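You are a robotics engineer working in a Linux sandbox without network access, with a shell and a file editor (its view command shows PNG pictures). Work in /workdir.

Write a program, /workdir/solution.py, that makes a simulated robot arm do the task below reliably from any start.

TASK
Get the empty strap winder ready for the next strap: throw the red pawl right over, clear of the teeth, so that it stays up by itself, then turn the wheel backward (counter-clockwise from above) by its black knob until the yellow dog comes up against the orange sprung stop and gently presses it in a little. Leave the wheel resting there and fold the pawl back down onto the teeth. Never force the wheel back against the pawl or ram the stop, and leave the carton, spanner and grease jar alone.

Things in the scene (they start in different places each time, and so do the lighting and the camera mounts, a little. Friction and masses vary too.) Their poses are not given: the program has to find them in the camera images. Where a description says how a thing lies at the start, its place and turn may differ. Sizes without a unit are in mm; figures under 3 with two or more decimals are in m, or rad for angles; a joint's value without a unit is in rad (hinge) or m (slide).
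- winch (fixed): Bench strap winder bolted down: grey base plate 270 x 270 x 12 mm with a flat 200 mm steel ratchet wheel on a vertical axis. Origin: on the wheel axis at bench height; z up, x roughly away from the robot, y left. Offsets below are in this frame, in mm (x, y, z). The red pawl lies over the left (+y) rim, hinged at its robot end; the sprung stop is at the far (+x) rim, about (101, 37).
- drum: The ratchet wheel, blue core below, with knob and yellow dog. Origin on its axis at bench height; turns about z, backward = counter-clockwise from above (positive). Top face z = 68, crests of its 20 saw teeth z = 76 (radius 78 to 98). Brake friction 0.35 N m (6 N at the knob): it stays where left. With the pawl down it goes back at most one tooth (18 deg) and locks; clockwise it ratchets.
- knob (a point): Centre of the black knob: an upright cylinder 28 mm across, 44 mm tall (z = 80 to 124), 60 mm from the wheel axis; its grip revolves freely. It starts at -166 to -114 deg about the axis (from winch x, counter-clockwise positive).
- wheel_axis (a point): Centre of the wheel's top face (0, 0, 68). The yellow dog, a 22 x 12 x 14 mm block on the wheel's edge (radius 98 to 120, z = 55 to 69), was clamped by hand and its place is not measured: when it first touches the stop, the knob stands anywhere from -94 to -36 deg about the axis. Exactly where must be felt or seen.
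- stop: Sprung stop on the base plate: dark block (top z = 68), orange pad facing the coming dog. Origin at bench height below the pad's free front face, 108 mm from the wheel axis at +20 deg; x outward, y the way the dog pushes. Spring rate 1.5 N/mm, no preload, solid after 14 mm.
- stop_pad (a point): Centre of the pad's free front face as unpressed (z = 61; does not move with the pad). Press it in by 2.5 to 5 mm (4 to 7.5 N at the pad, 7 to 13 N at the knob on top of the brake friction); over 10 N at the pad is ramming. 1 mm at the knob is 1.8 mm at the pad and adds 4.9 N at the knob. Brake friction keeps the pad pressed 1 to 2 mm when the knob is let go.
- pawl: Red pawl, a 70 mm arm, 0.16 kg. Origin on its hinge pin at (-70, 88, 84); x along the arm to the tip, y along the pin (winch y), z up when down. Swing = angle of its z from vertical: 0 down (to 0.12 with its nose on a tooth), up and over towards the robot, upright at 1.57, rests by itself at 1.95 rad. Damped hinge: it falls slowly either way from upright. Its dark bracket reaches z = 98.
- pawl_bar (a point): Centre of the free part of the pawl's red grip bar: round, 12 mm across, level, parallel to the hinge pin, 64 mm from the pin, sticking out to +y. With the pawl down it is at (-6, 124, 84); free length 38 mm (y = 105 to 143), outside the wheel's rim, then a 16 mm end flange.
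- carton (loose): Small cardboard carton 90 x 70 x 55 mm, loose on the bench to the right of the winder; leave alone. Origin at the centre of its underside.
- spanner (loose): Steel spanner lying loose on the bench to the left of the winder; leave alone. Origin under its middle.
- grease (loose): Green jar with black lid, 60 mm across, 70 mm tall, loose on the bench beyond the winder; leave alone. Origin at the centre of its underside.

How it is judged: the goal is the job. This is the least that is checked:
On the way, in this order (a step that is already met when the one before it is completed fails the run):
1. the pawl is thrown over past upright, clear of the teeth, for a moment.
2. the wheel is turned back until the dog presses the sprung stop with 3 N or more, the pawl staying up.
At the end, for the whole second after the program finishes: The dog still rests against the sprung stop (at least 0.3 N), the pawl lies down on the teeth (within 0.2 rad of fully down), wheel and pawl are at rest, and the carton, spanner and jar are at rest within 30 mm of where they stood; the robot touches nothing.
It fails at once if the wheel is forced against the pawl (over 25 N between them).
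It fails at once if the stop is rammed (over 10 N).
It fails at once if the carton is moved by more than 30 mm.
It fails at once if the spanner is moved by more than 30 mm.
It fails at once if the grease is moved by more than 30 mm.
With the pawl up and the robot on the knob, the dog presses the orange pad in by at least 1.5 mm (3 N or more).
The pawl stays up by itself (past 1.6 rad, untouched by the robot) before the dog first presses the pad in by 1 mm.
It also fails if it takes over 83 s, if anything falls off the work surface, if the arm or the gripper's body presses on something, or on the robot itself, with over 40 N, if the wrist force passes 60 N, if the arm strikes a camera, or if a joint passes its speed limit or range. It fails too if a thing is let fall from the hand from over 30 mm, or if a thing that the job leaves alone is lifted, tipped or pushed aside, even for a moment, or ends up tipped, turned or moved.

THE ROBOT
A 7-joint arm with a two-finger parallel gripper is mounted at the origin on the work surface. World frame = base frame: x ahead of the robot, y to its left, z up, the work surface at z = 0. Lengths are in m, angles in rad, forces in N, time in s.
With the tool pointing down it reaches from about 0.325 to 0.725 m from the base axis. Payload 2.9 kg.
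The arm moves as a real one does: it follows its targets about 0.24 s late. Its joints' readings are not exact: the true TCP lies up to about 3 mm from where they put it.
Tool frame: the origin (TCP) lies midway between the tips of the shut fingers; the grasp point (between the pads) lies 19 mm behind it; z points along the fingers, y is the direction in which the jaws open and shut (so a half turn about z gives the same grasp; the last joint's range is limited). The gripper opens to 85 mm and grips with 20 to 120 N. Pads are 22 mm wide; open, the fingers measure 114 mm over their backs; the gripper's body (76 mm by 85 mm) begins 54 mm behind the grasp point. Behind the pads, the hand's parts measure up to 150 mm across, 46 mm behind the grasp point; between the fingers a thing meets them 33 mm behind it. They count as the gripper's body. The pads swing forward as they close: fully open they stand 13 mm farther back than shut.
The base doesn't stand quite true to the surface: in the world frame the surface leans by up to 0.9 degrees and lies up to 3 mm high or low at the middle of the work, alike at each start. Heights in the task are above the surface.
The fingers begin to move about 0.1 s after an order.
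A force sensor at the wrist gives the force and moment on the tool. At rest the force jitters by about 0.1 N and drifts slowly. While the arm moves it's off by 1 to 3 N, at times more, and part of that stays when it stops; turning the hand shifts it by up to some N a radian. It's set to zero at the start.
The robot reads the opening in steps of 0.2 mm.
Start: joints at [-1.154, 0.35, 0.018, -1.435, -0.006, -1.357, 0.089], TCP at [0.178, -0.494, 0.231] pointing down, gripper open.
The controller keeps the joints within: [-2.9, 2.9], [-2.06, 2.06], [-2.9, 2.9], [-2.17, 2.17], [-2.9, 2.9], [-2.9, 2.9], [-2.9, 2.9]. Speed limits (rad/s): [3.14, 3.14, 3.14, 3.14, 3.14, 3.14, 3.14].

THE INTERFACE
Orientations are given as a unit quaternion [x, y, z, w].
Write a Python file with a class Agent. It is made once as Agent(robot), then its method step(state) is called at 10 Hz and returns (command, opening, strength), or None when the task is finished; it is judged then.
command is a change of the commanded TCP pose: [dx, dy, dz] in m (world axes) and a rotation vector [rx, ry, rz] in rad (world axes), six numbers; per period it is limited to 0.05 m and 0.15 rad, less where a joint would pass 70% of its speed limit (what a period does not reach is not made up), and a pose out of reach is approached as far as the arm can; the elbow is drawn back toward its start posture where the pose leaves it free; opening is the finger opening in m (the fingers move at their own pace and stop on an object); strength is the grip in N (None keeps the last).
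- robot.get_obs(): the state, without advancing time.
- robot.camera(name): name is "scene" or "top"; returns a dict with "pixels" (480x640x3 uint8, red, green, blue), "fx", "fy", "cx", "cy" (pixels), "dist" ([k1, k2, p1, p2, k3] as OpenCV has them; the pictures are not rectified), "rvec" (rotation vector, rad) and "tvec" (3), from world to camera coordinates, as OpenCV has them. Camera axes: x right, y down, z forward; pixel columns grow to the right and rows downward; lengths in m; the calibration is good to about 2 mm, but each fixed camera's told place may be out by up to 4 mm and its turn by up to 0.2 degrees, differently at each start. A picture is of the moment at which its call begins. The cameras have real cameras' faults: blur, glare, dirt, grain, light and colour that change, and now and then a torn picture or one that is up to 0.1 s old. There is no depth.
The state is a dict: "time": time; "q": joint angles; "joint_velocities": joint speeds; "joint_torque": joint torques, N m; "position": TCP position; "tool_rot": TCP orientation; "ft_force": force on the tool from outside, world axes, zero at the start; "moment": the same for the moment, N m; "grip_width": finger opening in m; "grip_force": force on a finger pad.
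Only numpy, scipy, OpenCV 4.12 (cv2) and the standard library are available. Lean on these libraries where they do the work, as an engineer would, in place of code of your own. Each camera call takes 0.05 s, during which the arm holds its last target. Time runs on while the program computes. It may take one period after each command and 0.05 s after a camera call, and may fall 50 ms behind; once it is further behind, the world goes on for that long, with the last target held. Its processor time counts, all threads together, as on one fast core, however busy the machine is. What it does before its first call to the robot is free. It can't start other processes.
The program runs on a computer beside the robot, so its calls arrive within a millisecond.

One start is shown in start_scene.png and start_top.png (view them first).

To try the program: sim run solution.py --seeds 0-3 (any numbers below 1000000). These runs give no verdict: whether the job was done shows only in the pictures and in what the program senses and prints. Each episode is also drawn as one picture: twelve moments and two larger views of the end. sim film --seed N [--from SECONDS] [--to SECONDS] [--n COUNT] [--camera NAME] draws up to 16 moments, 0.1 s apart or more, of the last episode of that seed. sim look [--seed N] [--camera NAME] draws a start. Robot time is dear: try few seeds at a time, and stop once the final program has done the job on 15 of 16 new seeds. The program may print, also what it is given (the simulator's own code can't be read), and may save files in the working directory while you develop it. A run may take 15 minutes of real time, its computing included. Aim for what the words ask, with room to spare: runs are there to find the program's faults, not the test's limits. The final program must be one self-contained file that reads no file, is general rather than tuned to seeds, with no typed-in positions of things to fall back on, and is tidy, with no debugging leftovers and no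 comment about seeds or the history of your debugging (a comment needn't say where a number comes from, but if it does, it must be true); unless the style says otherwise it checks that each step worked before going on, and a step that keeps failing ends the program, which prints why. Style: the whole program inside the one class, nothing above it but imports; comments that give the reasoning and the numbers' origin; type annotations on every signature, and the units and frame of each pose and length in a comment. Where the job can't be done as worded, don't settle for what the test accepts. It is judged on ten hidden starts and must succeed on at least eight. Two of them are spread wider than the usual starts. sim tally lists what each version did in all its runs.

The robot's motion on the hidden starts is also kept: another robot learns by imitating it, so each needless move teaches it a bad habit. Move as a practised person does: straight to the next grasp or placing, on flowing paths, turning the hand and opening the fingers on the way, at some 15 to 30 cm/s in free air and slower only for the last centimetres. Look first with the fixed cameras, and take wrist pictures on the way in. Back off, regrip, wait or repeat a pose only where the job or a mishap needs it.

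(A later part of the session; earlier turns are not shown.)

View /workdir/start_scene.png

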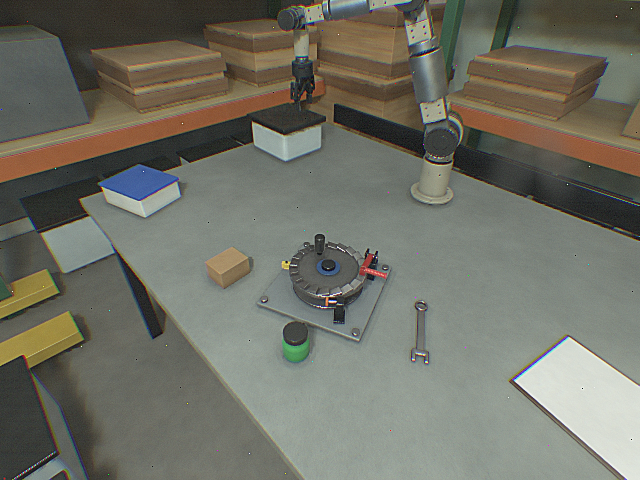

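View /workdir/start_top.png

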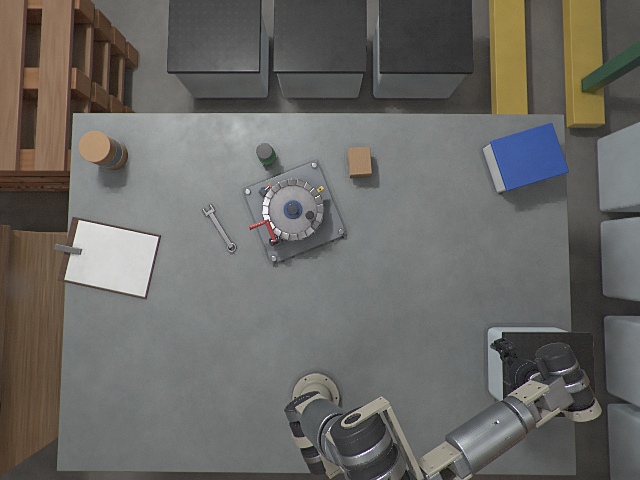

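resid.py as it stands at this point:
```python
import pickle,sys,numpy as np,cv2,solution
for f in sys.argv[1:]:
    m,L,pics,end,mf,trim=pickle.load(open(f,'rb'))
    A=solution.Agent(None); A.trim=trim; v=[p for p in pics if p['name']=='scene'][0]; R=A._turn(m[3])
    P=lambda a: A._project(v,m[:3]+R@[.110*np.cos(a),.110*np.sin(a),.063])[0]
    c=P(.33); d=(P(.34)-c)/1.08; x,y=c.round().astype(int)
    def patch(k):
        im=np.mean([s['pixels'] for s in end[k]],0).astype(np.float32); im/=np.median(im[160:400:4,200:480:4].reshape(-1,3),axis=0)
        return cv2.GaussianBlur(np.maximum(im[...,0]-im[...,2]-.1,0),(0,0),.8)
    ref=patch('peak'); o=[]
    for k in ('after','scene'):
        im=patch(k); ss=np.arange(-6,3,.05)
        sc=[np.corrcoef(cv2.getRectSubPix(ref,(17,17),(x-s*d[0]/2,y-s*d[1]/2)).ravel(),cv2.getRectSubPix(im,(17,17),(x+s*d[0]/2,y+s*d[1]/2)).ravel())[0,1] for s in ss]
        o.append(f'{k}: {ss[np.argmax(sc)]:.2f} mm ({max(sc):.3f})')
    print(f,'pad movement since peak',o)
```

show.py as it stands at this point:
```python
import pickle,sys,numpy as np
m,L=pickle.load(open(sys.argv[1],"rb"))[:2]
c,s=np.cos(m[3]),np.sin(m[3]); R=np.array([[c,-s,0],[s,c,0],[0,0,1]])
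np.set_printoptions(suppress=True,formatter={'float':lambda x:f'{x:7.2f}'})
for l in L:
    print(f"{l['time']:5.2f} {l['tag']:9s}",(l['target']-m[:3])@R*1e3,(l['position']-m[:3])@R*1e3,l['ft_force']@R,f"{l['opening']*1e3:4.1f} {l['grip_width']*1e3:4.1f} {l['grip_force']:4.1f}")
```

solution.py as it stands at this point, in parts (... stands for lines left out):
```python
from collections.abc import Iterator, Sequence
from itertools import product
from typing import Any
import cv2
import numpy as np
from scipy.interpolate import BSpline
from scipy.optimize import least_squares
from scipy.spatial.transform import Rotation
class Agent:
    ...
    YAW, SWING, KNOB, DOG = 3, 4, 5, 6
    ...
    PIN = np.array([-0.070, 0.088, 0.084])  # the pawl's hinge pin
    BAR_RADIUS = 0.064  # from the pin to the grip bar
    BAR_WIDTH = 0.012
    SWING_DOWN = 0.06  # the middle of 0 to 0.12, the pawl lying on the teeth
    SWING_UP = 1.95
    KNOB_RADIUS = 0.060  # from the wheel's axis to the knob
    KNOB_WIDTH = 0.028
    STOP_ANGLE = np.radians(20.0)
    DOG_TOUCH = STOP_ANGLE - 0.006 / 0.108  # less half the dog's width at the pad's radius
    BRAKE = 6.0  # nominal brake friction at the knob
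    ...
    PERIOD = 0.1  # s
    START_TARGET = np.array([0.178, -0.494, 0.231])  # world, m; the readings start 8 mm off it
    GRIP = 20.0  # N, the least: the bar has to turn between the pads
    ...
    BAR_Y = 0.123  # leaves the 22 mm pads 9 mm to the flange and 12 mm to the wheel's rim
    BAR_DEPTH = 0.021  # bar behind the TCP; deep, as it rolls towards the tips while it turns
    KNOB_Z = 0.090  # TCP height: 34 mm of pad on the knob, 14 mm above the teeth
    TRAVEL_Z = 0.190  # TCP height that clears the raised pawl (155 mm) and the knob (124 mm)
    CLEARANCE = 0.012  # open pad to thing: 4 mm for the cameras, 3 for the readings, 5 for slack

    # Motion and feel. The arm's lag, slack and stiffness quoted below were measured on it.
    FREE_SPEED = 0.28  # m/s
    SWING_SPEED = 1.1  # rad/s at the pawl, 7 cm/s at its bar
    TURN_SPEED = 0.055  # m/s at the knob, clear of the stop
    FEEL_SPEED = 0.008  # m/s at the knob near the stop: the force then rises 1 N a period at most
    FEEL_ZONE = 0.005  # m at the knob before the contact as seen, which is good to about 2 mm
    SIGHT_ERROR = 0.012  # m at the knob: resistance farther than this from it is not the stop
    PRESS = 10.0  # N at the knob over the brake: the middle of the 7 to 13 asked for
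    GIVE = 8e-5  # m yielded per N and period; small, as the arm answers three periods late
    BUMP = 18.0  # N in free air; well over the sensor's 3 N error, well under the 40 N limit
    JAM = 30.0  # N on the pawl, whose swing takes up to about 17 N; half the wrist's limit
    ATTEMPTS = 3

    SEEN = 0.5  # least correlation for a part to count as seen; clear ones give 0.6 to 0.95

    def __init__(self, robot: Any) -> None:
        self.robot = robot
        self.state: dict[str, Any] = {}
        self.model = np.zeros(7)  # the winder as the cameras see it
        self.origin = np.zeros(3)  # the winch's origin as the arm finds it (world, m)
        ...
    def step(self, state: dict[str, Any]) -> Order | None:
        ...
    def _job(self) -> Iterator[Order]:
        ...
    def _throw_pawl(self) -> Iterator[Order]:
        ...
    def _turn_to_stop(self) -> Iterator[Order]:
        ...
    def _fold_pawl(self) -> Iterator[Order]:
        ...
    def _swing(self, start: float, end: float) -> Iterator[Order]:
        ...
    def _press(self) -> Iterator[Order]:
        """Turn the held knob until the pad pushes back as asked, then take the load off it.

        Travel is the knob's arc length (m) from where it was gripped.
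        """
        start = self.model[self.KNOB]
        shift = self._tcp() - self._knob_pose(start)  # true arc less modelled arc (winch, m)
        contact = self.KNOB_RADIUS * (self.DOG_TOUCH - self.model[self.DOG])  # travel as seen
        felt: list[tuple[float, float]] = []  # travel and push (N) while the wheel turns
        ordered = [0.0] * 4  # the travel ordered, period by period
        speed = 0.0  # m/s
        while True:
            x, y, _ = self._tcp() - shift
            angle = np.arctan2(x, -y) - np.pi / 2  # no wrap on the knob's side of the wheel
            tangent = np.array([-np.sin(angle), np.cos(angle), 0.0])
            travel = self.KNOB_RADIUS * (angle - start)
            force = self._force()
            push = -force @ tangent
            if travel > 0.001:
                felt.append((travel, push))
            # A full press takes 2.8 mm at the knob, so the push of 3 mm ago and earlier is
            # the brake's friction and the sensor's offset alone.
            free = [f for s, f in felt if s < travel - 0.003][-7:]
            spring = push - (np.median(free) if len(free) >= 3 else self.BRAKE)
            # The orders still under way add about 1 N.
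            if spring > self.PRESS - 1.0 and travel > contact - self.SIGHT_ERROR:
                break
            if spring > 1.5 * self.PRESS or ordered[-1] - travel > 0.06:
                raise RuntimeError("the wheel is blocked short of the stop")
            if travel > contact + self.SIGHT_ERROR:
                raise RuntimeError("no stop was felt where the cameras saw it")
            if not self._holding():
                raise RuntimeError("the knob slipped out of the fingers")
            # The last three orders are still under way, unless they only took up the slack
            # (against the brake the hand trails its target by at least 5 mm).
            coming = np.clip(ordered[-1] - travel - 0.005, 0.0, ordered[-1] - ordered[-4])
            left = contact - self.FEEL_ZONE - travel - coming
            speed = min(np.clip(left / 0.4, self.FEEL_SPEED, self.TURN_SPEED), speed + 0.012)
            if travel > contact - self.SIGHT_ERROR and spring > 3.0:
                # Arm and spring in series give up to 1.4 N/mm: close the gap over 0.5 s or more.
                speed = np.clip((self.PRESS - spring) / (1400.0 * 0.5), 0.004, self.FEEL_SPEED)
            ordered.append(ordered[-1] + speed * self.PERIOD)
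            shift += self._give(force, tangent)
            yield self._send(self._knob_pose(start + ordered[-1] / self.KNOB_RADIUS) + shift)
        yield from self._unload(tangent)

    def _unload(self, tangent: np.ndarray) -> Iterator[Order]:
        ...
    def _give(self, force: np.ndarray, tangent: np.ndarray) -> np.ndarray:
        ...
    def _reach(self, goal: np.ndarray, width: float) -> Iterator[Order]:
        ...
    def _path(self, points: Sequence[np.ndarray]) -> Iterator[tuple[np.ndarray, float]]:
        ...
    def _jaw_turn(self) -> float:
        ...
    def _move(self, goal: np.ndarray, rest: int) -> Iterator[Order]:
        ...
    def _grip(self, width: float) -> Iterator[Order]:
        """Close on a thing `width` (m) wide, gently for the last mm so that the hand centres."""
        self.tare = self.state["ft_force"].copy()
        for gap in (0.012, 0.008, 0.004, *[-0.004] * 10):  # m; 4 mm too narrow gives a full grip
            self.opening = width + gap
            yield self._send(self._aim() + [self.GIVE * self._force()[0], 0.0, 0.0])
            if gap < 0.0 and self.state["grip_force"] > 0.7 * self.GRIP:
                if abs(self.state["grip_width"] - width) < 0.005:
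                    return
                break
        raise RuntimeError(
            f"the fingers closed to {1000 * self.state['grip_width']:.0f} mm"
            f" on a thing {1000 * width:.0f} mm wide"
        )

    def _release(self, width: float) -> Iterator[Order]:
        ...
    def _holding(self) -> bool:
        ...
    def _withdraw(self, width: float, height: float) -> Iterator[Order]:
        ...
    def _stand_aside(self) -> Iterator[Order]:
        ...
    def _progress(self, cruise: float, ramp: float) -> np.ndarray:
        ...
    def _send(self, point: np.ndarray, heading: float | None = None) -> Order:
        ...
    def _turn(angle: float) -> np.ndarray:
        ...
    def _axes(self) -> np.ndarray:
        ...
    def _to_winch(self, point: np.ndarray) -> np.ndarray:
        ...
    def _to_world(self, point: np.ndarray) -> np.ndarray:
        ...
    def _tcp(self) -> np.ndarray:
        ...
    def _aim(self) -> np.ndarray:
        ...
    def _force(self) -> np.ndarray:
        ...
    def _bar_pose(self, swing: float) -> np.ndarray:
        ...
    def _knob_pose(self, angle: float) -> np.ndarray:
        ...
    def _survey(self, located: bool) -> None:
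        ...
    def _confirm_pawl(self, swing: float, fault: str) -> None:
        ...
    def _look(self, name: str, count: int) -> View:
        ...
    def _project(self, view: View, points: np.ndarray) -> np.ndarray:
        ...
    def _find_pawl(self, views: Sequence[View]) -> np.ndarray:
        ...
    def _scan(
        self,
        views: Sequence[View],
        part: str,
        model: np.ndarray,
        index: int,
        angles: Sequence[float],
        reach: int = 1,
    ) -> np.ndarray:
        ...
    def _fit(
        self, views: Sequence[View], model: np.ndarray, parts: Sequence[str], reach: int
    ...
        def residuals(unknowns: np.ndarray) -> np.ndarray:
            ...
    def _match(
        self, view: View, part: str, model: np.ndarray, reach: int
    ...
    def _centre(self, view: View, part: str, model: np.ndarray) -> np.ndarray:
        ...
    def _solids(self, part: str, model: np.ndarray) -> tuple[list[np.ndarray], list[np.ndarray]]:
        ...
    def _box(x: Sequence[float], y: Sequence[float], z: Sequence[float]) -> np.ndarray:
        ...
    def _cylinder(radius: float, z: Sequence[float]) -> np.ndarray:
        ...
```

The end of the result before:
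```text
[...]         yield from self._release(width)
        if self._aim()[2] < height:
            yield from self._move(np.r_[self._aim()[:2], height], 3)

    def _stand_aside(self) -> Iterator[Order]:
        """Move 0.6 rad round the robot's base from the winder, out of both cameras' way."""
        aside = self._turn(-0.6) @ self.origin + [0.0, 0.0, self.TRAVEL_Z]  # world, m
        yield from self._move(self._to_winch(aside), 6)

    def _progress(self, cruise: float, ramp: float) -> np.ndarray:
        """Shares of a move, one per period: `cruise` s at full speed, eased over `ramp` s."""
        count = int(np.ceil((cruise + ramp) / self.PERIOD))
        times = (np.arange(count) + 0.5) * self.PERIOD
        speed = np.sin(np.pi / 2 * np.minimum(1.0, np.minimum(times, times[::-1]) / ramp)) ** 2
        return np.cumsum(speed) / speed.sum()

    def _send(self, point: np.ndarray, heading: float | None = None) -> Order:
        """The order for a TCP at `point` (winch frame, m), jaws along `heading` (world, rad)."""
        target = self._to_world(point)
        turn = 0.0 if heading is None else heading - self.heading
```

```bash
cd /workdir; python3 - <<'E'
s=open('solution.py').read()
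def rep(a,b):
    global s
    assert s.count(a)==1,a
    s=s.replace(a,b)
rep('''            if gap < 0.0 and self.state["grip_force"] > 0.7 * self.GRIP:
                if abs(self.state["grip_width"] - width) < 0.005:
                    return
                break
''','''            firm = self.state["grip_force"] > 0.7 * self.GRIP
            if firm and abs(self.state["grip_width"] - width) < 0.005:
                return
''')
rep("the force then rises 1 N a period at most","the force then rises about 1 N a period")
rep("still under way add about 1 N.","still under way add up to 1 N.")
rep("clear ones give 0.6 to 0.95","clear ones give 0.6 and more")
rep("        yield from self._unload(tangent)\n",'''        print(f"Pressed the stop with {spring:.1f} N at the knob over the brake's friction.")
        yield from self._unload(tangent)
''')
open('solution.py','w').write(s)
E
(sed 's/turn > 2.75/turn > 2.3/' solution.py; cat dbg2.tail) > i4.py; sim run i4.py --seeds 15; python3 summ.py data/r_*.pkl; python3 resid.py data/r_*.pkl; python3 show.py data/r_*.pkl 2>/dev/null| awk '/_reach/' | sed -n '28,42p;52,62p;74,86p'
```

```text
seed 15: ran (26.22 s, 0.33 s of it while the program computed)
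  peaks (forces smoothed over 0.04 s; joint_speed as a share of its limit): {'wrist_N': 16.89, 'joint_speed': 0.18}
  printed:
    Pressed the stop with 9.2 N at the knob over the brake's friction.
    Done: the dog was pressed against the stop and the pawl is down.
    data/r_53_-21.pkl
seed 15 drawn, picture: /workdir/pics/film_58_15.png
1 run
data/r_53_-21.pkl r 0.553 swing0 0.08 dx 0.0 T 24.4 pics 4 qmax [1.15, 0.7, 0.51, 1.89, 0.28, 1.36, 0.94]
   throw _swing    2.4s Fmax  9.6 end [-87.2 122.  127.5] F [ 2.4 -2.   4.7] w 11.2
   throw _release  0.2s Fmax  5.1 end [-90.4 122.  126.3] F [ 2.6 -0.4  4.4] w 11.2
   turn_ _press    6.6s Fmax 16.8 end [ 43.3 -40.2  91.7] F [-0.1 -2.3  6.2] w 27.3
        pred 95.9 onset-pred 0.8 v@onset 8.0 fric 6.6 spring 9.8 N, pad 4.7 mm, startpeak 9.3
   turn_ _release  0.2s Fmax  6.3 end [ 43.2 -40.3  91.7] F [ 0.7 -2.1  5.7] w 27.3 push 1.0 padleft 3.0
   fold_ _swing    2.4s Fmax 14.1 end [ -8.7 123.   80. ] F [-2.2  4.7  3.7] w 11.2
   fold_ _release  0.2s Fmax  6.5 end [ -8.  122.9  77.5] F [-1.8  4.7  4.2] w 11.2
   end: swing 0.10; dog past nominal touch 1.0 mm (score 0.87)
data/r_53_-21.pkl pad movement since peak ['after: -2.00 mm (0.990)', 'scene: -2.00 mm (0.990)']
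 3.33 _reach    [ -20.56  -50.16  197.97] [ -28.91 -145.80  204.01] [  -1.12   -1.18    1.70] 36.0 36.1  0.0
 3.42 _reach    [ -18.27  -22.41  195.63] [ -25.61 -120.47  202.72] [  -0.67   -0.10    1.53] 36.0 36.1  0.0
 3.52 _reach    [ -15.97    5.26  192.56] [ -21.77  -94.80  201.33] [  -1.25   -1.27    0.17] 36.0 36.1  0.0
 3.62 _reach    [ -13.69   32.81  188.50] [ -18.21  -68.46  199.64] [  -1.70   -1.41    1.52] 36.0 36.1  0.0
 3.73 _reach    [ -11.43   60.10  182.99] [ -15.80  -40.16  197.52] [  -3.10   -0.98    1.78] 36.0 36.1  0.0
 3.83 _reach    [  -9.22   86.78  175.08] [ -13.12  -12.44  194.71] [  -1.95   -1.17   -0.12] 36.0 36.1  0.0
 3.92 _reach    [  -7.19  111.36  162.20] [ -10.44   15.21  190.96] [  -0.71   -1.42    1.37] 36.0 36.1  0.0
 4.03 _reach    [  -6.23  123.00  138.57] [  -7.80   42.63  185.72] [  -0.57   -0.99    1.44] 36.0 36.1  0.0
 4.12 _reach    [  -6.23  123.00  113.68] [  -6.31   70.45  177.70] [  -1.03   -1.27    2.23] 36.0 36.1  0.0
 4.22 _reach    [  -6.23  123.00   93.65] [  -7.40   92.97  163.94] [  -1.15   -0.19    0.59] 36.0 36.1  0.0
 4.33 _reach    [  -6.23  123.00   79.68] [ -10.17  109.73  144.80] [  -0.36   -0.79    1.30] 36.0 36.1  0.0
 4.42 _reach    [  -6.23  123.00   71.77] [  -7.23  116.73  125.73] [   0.55   -1.70    1.21] 36.0 36.1  0.0
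 4.53 _reach    [  -6.23  123.00   68.72] [  -4.42  119.29  108.31] [  -0.10   -1.32    0.29] 36.0 36.1  0.0
 4.62 _reach    [  -6.23  123.00   68.37] [  -2.71  119.41   93.64] [   0.02   -0.76    0.76] 36.0 36.1  0.0
 4.72 _reach    [  -6.23  123.00   68.37] [  -1.32  118.93   82.77] [   0.62   -1.21    0.49] 36.0 36.1  0.0
 8.82 _reach    [ -63.83   26.53  189.71] [ -88.37  108.32  177.63] [  -0.79    0.40    1.28] 52.0 52.1  0.0
 8.93 _reach    [ -56.35    0.49  186.93] [ -79.71   87.54  186.21] [  -0.71   -1.20    1.13] 52.0 52.1  0.0
 9.03 _reach    [ -49.22  -24.35  178.63] [ -72.90   63.37  190.23] [  -0.34   -0.26    0.87] 52.0 52.1  0.0
 9.12 _reach    [ -44.69  -40.11  158.44] [ -65.38   38.37  191.26] [  -0.79   -0.91    0.93] 52.0 52.1  0.0
 9.22 _reach    [ -44.53  -40.67  134.20] [ -57.51   13.36  188.55] [  -1.50   -1.44    1.44] 52.0 52.1  0.0
 9.32 _reach    [ -44.53  -40.67  114.66] [ -49.11  -10.51  179.48] [  -0.02   -1.46    1.44] 52.0 52.1  0.0
 9.43 _reach    [ -44.53  -40.67  101.03] [ -42.41  -30.64  165.63] [   0.30   -2.43    1.08] 52.0 52.1  0.0
 9.53 _reach    [ -44.53  -40.67   93.31] [ -41.91  -35.52  148.71] [  -1.14   -1.51    1.09] 52.0 52.1  0.0
 9.62 _reach    [ -44.53  -40.67   90.34] [ -43.08  -35.88  131.37] [  -1.96   -1.53    0.41] 52.0 52.1  0.0
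 9.72 _reach    [ -44.53  -40.67   90.00] [ -42.91  -37.42  117.56] [  -0.97   -1.24    0.89] 52.0 52.1  0.0
 9.82 _reach    [ -44.53  -40.67   90.00] [ -42.32  -39.38  106.64] [  -0.04   -0.97    0.81] 52.0 52.1  0.0
18.62 _reach    [ -35.68   52.92  189.88] [  20.35  -14.17  177.81] [  -1.00   -0.69    1.15] 36.0 38.7  0.0
18.73 _reach    [ -52.47   73.06  188.97] [   5.68    3.85  183.88] [   0.10   -0.82    0.97] 36.0 36.1  0.0
18.82 _reach    [ -69.20   93.13  186.65] [ -10.06   23.13  187.07] [  -0.83   -1.48    1.02] 36.0 36.1  0.0
18.93 _reach    [ -85.39  112.54  181.20] [ -26.28   42.92  188.37] [  -2.23   -0.60    0.15] 36.0 36.1  0.0
19.02 _reach    [ -94.11  123.00  165.00] [ -42.59   63.01  189.94] [  -0.84   -1.48   -0.00] 36.0 36.1  0.0
19.12 _reach    [ -94.11  123.00  146.19] [ -59.03   82.58  190.17] [  -1.42   -0.59    0.89] 36.0 36.1  0.0
19.23 _reach    [ -94.11  123.00  133.07] [ -74.84  101.17  184.09] [  -1.27   -2.65    0.93] 36.0 36.1  0.0
19.32 _reach    [ -94.11  123.00  125.64] [ -85.35  116.31  173.52] [  -2.21    0.67    1.71] 36.0 36.1  0.0
19.43 _reach    [ -94.11  123.00  122.78] [ -89.43  120.20  157.01] [  -0.46   -1.24    0.73] 36.0 36.1  0.0
19.52 _reach    [ -94.11  123.00  122.45] [ -92.97  122.82  142.97] [  -0.47   -0.47    0.13] 36.0 36.1  0.0
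19.62 _reach    [ -94.11  123.00  122.45] [ -93.59  123.04  133.50] [  -0.64   -0.95    0.88] 36.0 36.1  0.0
```

```bash
cd /workdir; mv data/r_* old; md5sum solution.py; sim run solution.py --seeds 5000-5007 | tee f1.txt | grep -v drawn
```

```text
4fe403277db101fcfd8a98e22154d61f  solution.py
seed 5000: ran (25.0 s, 0.3 s of it while the program computed)
  peaks (forces smoothed over 0.04 s; joint_speed as a share of its limit): {'wrist_N': 17.01, 'joint_speed': 0.3}
  printed:
    Pressed the stop with 9.1 N at the knob over the brake's friction.
    Done: the dog was pressed against the stop and the pawl is down.
seed 5001: ran (23.82 s, 0.32 s of it while the program computed)
  peaks (forces smoothed over 0.04 s; joint_speed as a share of its limit): {'wrist_N': 18.75, 'joint_speed': 0.27}
  printed:
    Pressed the stop with 9.1 N at the knob over the brake's friction.
    Done: the dog was pressed against the stop and the pawl is down.
seed 5002: ran (25.13 s, 0.33 s of it while the program computed)
  peaks (forces smoothed over 0.04 s; joint_speed as a share of its limit): {'wrist_N': 17.73, 'joint_speed': 0.29}
  printed:
    Pressed the stop with 9.1 N at the knob over the brake's friction.
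    Done: the dog was pressed against the stop and the pawl is down.
seed 5003: ran (23.21 s, 0.31 s of it while the program computed)
  peaks (forces smoothed over 0.04 s; joint_speed as a share of its limit): {'wrist_N': 16.59, 'joint_speed': 0.3}
  printed:
    Pressed the stop with 9.1 N at the knob over the brake's friction.
    Done: the dog was pressed against the stop and the pawl is down.
seed 5004: ran (25.59 s, 0.29 s of it while the program computed)
  peaks (forces smoothed over 0.04 s; joint_speed as a share of its limit): {'wrist_N': 18.52, 'joint_speed': 0.26}
  printed:
    Pressed the stop with 9.3 N at the knob over the brake's friction.
    Done: the dog was pressed against the stop and the pawl is down.
seed 5005: ran (24.0 s, 0.3 s of it while the program computed)
  peaks (forces smoothed over 0.04 s; joint_speed as a share of its limit): {'wrist_N': 17.62, 'joint_speed': 0.22}
  printed:
    Pressed the stop with 9.4 N at the knob over the brake's friction.
    Done: the dog was pressed against the stop and the pawl is down.
seed 5006: ran (23.8 s, 0.3 s of it while the program computed)
  peaks (forces smoothed over 0.04 s; joint_speed as a share of its limit): {'wrist_N': 17.31, 'joint_speed': 0.28}
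  printed:
    Pressed the stop with 9.2 N at the knob over the brake's friction.
    Done: the dog was pressed against the stop and the pawl is down.
seed 5007: ran (26.03 s, 0.33 s of it while the program computed)
  peaks (forces smoothed over 0.04 s; joint_speed as a share of its limit): {'wrist_N': 18.5, 'joint_speed': 0.26}
  printed:
    Pressed the stop with 9.2 N at the knob over the brake's friction.
    Done: the dog was pressed against the stop and the pawl is down.
8 run
```

```bash
cd /workdir; sim run solution.py --seeds 5008-5015 | tee f2.txt | grep -v drawn; sim tally | tail -8
python3 - <<'E'
import cv2,numpy as np,re
fs=re.findall(r'picture: (\S+)',open('f1.txt').read()+open('f2.txt').read()); T=[]
for f in fs:
    im=cv2.imread(f); row=[]
    for x0,y0,x1,y1 in ((150,820,450,1010),(800,820,1100,1060)):
        r=im[y0:y1,x0:x1].astype(int); b=cv2.GaussianBlur((r[...,0]-r[...,2]).astype(np.float32),(0,0),4); _,_,_,(u,v)=cv2.minMaxLoc(b)
        u+=x0;v+=y0; w=48 if x0<600 else 64
        row.append(cv2.resize(im[v-w*3//4:v+w*3//4,u-w:u+w],(320,240),interpolation=cv2.INTER_CUBIC))
    t=np.hstack(row); cv2.putText(t,f[-8:-4],(4,16),0,.6,(0,255,255),2); T.append(t)
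T+=[T[0]*0]*2
cv2.imwrite('z.png',np.vstack([np.hstack(T[i:i+3]) for i in range(0,18,3)])); print(fs[-1])
E
```

View /workdir/z.png

```text
seed 5008: ran (24.95 s, 0.35 s of it while the program computed)
  peaks (forces smoothed over 0.04 s; joint_speed as a share of its limit): {'wrist_N': 17.87, 'joint_speed': 0.26}
  printed:
    Pressed the stop with 9.0 N at the knob over the brake's friction.
    Done: the dog was pressed against the stop and the pawl is down.
seed 5009: ran (25.41 s, 0.31 s of it while the program computed)
  peaks (forces smoothed over 0.04 s; joint_speed as a share of its limit): {'wrist_N': 17.12, 'joint_speed': 0.29}
  printed:
    Pressed the stop with 9.3 N at the knob over the brake's friction.
    Done: the dog was pressed against the stop and the pawl is down.
seed 5010: ran (23.44 s, 0.34 s of it while the program computed)
  peaks (forces smoothed over 0.04 s; joint_speed as a share of its limit): {'wrist_N': 17.39, 'joint_speed': 0.3}
  printed:
    Pressed the stop with 9.3 N at the knob over the brake's friction.
    Done: the dog was pressed against the stop and the pawl is down.
seed 5011: ran (24.0 s, 0.3 s of it while the program computed)
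  peaks (forces smoothed over 0.04 s; joint_speed as a share of its limit): {'wrist_N': 16.37, 'joint_speed': 0.32}
  printed:
    Pressed the stop with 9.2 N at the knob over the brake's friction.
    Done: the dog was pressed against the stop and the pawl is down.
seed 5012: ran (24.6 s, 0.3 s of it while the program computed)
  peaks (forces smoothed over 0.04 s; joint_speed as a share of its limit): {'wrist_N': 18.6, 'joint_speed': 0.28}
  printed:
    Pressed the stop with 9.4 N at the knob over the brake's friction.
    Done: the dog was pressed against the stop and the pawl is down.
seed 5013: ran (25.43 s, 0.33 s of it while the program computed)
  peaks (forces smoothed over 0.04 s; joint_speed as a share of its limit): {'wrist_N': 16.39, 'joint_speed': 0.31}
  printed:
    Pressed the stop with 9.3 N at the knob over the brake's friction.
    Done: the dog was pressed against the stop and the pawl is down.
seed 5014: ran (23.07 s, 0.37 s of it while the program computed)
  peaks (forces smoothed over 0.04 s; joint_speed as a share of its limit): {'wrist_N': 18.89, 'joint_speed': 0.25}
  printed:
    Pressed the stop with 9.1 N at the knob over the brake's friction.
    Done: the dog was pressed against the stop and the pawl is down.
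seed 5015: ran (23.59 s, 0.29 s of it while the program computed)
  peaks (forces smoothed over 0.04 s; joint_speed as a share of its limit): {'wrist_N': 17.85, 'joint_speed': 0.27}
  printed:
    Pressed the stop with 9.1 N at the knob over the brake's friction.
    Done: the dog was pressed against the stop and the pawl is down.
8 run
version 7, dbg.py: 4 runs, on seeds 12-15; peak wrist force 17 N, highest fall 0 mm, largest shift of a thing to be left alone 0 mm
version 8, i3.py: 1 runs, on seeds 18; peak wrist force 20 N, highest fall 0 mm, largest shift of a thing to be left alone 0 mm
version 9, i2.py: 1 runs, on seeds 17; peak wrist force 20 N, highest fall 0 mm, largest shift of a thing to be left alone 0 mm
version 10, i1.py: 1 runs, on seeds 16; peak wrist force 20 N, highest fall 0 mm, largest shift of a thing to be left alone 0 mm
version 11, cap.py: 24 runs, on seeds 200-223; peak wrist force 1 N, highest fall 0 mm, largest shift of a thing to be left alone 0 mm
version 12, reach.py: 1 runs, on seeds 1; peak wrist force 2 N, highest fall 0 mm, largest shift of a thing to be left alone 0 mm
version 13, i4.py: 1 runs, on seeds 15; peak wrist force 17 N, highest fall 0 mm, largest shift of a thing to be left alone 0 mm
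version 14, solution.py as it stands: 16 runs, on seeds 5000-5015; peak wrist force 19 N, highest fall 0 mm, largest shift of a thing to be left alone 0 mm
/workdir/pics/film_74_5015.png
```

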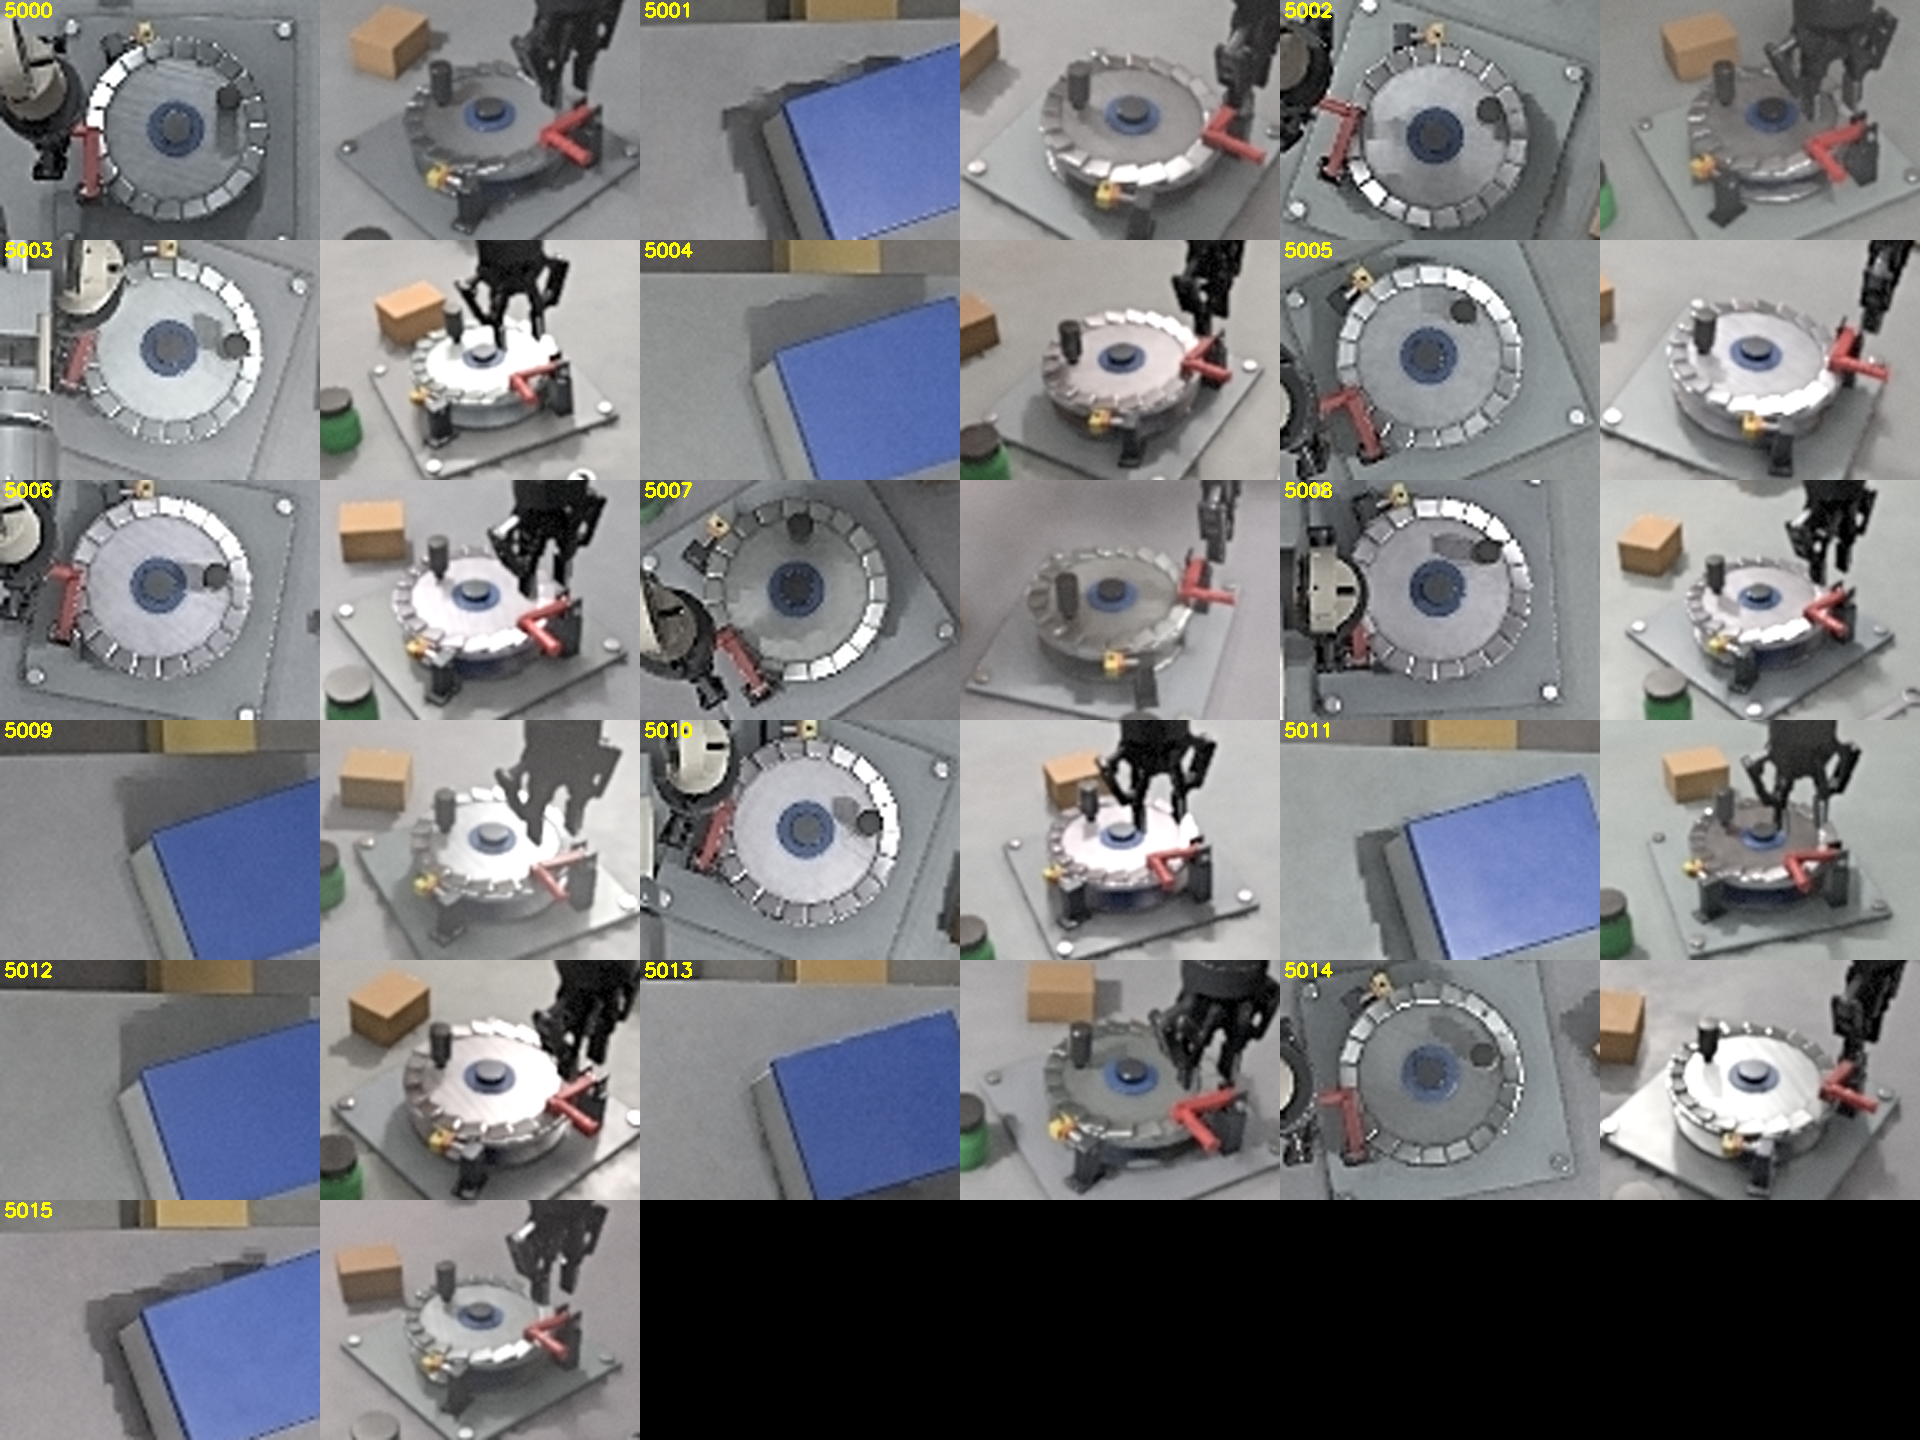

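```bash
cd /workdir; md5sum solution.py; python3 - <<'E'
import ast
t=ast.parse(open('solution.py').read())
print([type(n).__name__ for n in t.body])
print('unannotated:',[f.name for f in ast.walk(t) if isinstance(f,ast.FunctionDef) and (f.returns is None or any(a.annotation is None and a.arg!='self' for a in f.args.args))])
E
grep -n -i -E 'seed|debug|open\(|pickle' solution.py; mkdir -p dev; mv *.tail i?.py dbg.py cap.py exp1.py mont.py proto.py reach.py resid.py show.py summ.py tvis*.py vis.py *.txt z*.png data old dev/; rm -rf __pycache__; ls; sim tally | head -7
```

```text
4fe403277db101fcfd8a98e22154d61f  solution.py
['ImportFrom', 'ImportFrom', 'ImportFrom', 'Import', 'Import', 'ImportFrom', 'ImportFrom', 'ImportFrom', 'ClassDef']
unannotated: []
dev
pics
solution.py
start_scene.png
start_top.png
versions 1-2: 13 runs
version 3, dbg.py: 1 runs, on seeds 0; peak wrist force 18 N, highest fall 0 mm, largest shift of a thing to be left alone 0 mm
version 4, dbg.py: 4 runs, on seeds 1-4; peak wrist force 23 N, highest fall 0 mm, largest shift of a thing to be left alone 0 mm
version 5, dbg.py: 4 runs, on seeds 5-8; peak wrist force 21 N, highest fall 0 mm, largest shift of a thing to be left alone 0 mm
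version 6, dbg.py: 3 runs, on seeds 9-11; peak wrist force 20 N, highest fall 0 mm, largest shift of a thing to be left alone 0 mm
version 7, dbg.py: 4 runs, on seeds 12-15; peak wrist force 17 N, highest fall 0 mm, largest shift of a thing to be left alone 0 mm
version 8, i3.py: 1 runs, on seeds 18; peak wrist force 20 N, highest fall 0 mm, largest shift of a thing to be left alone 0 mm
```

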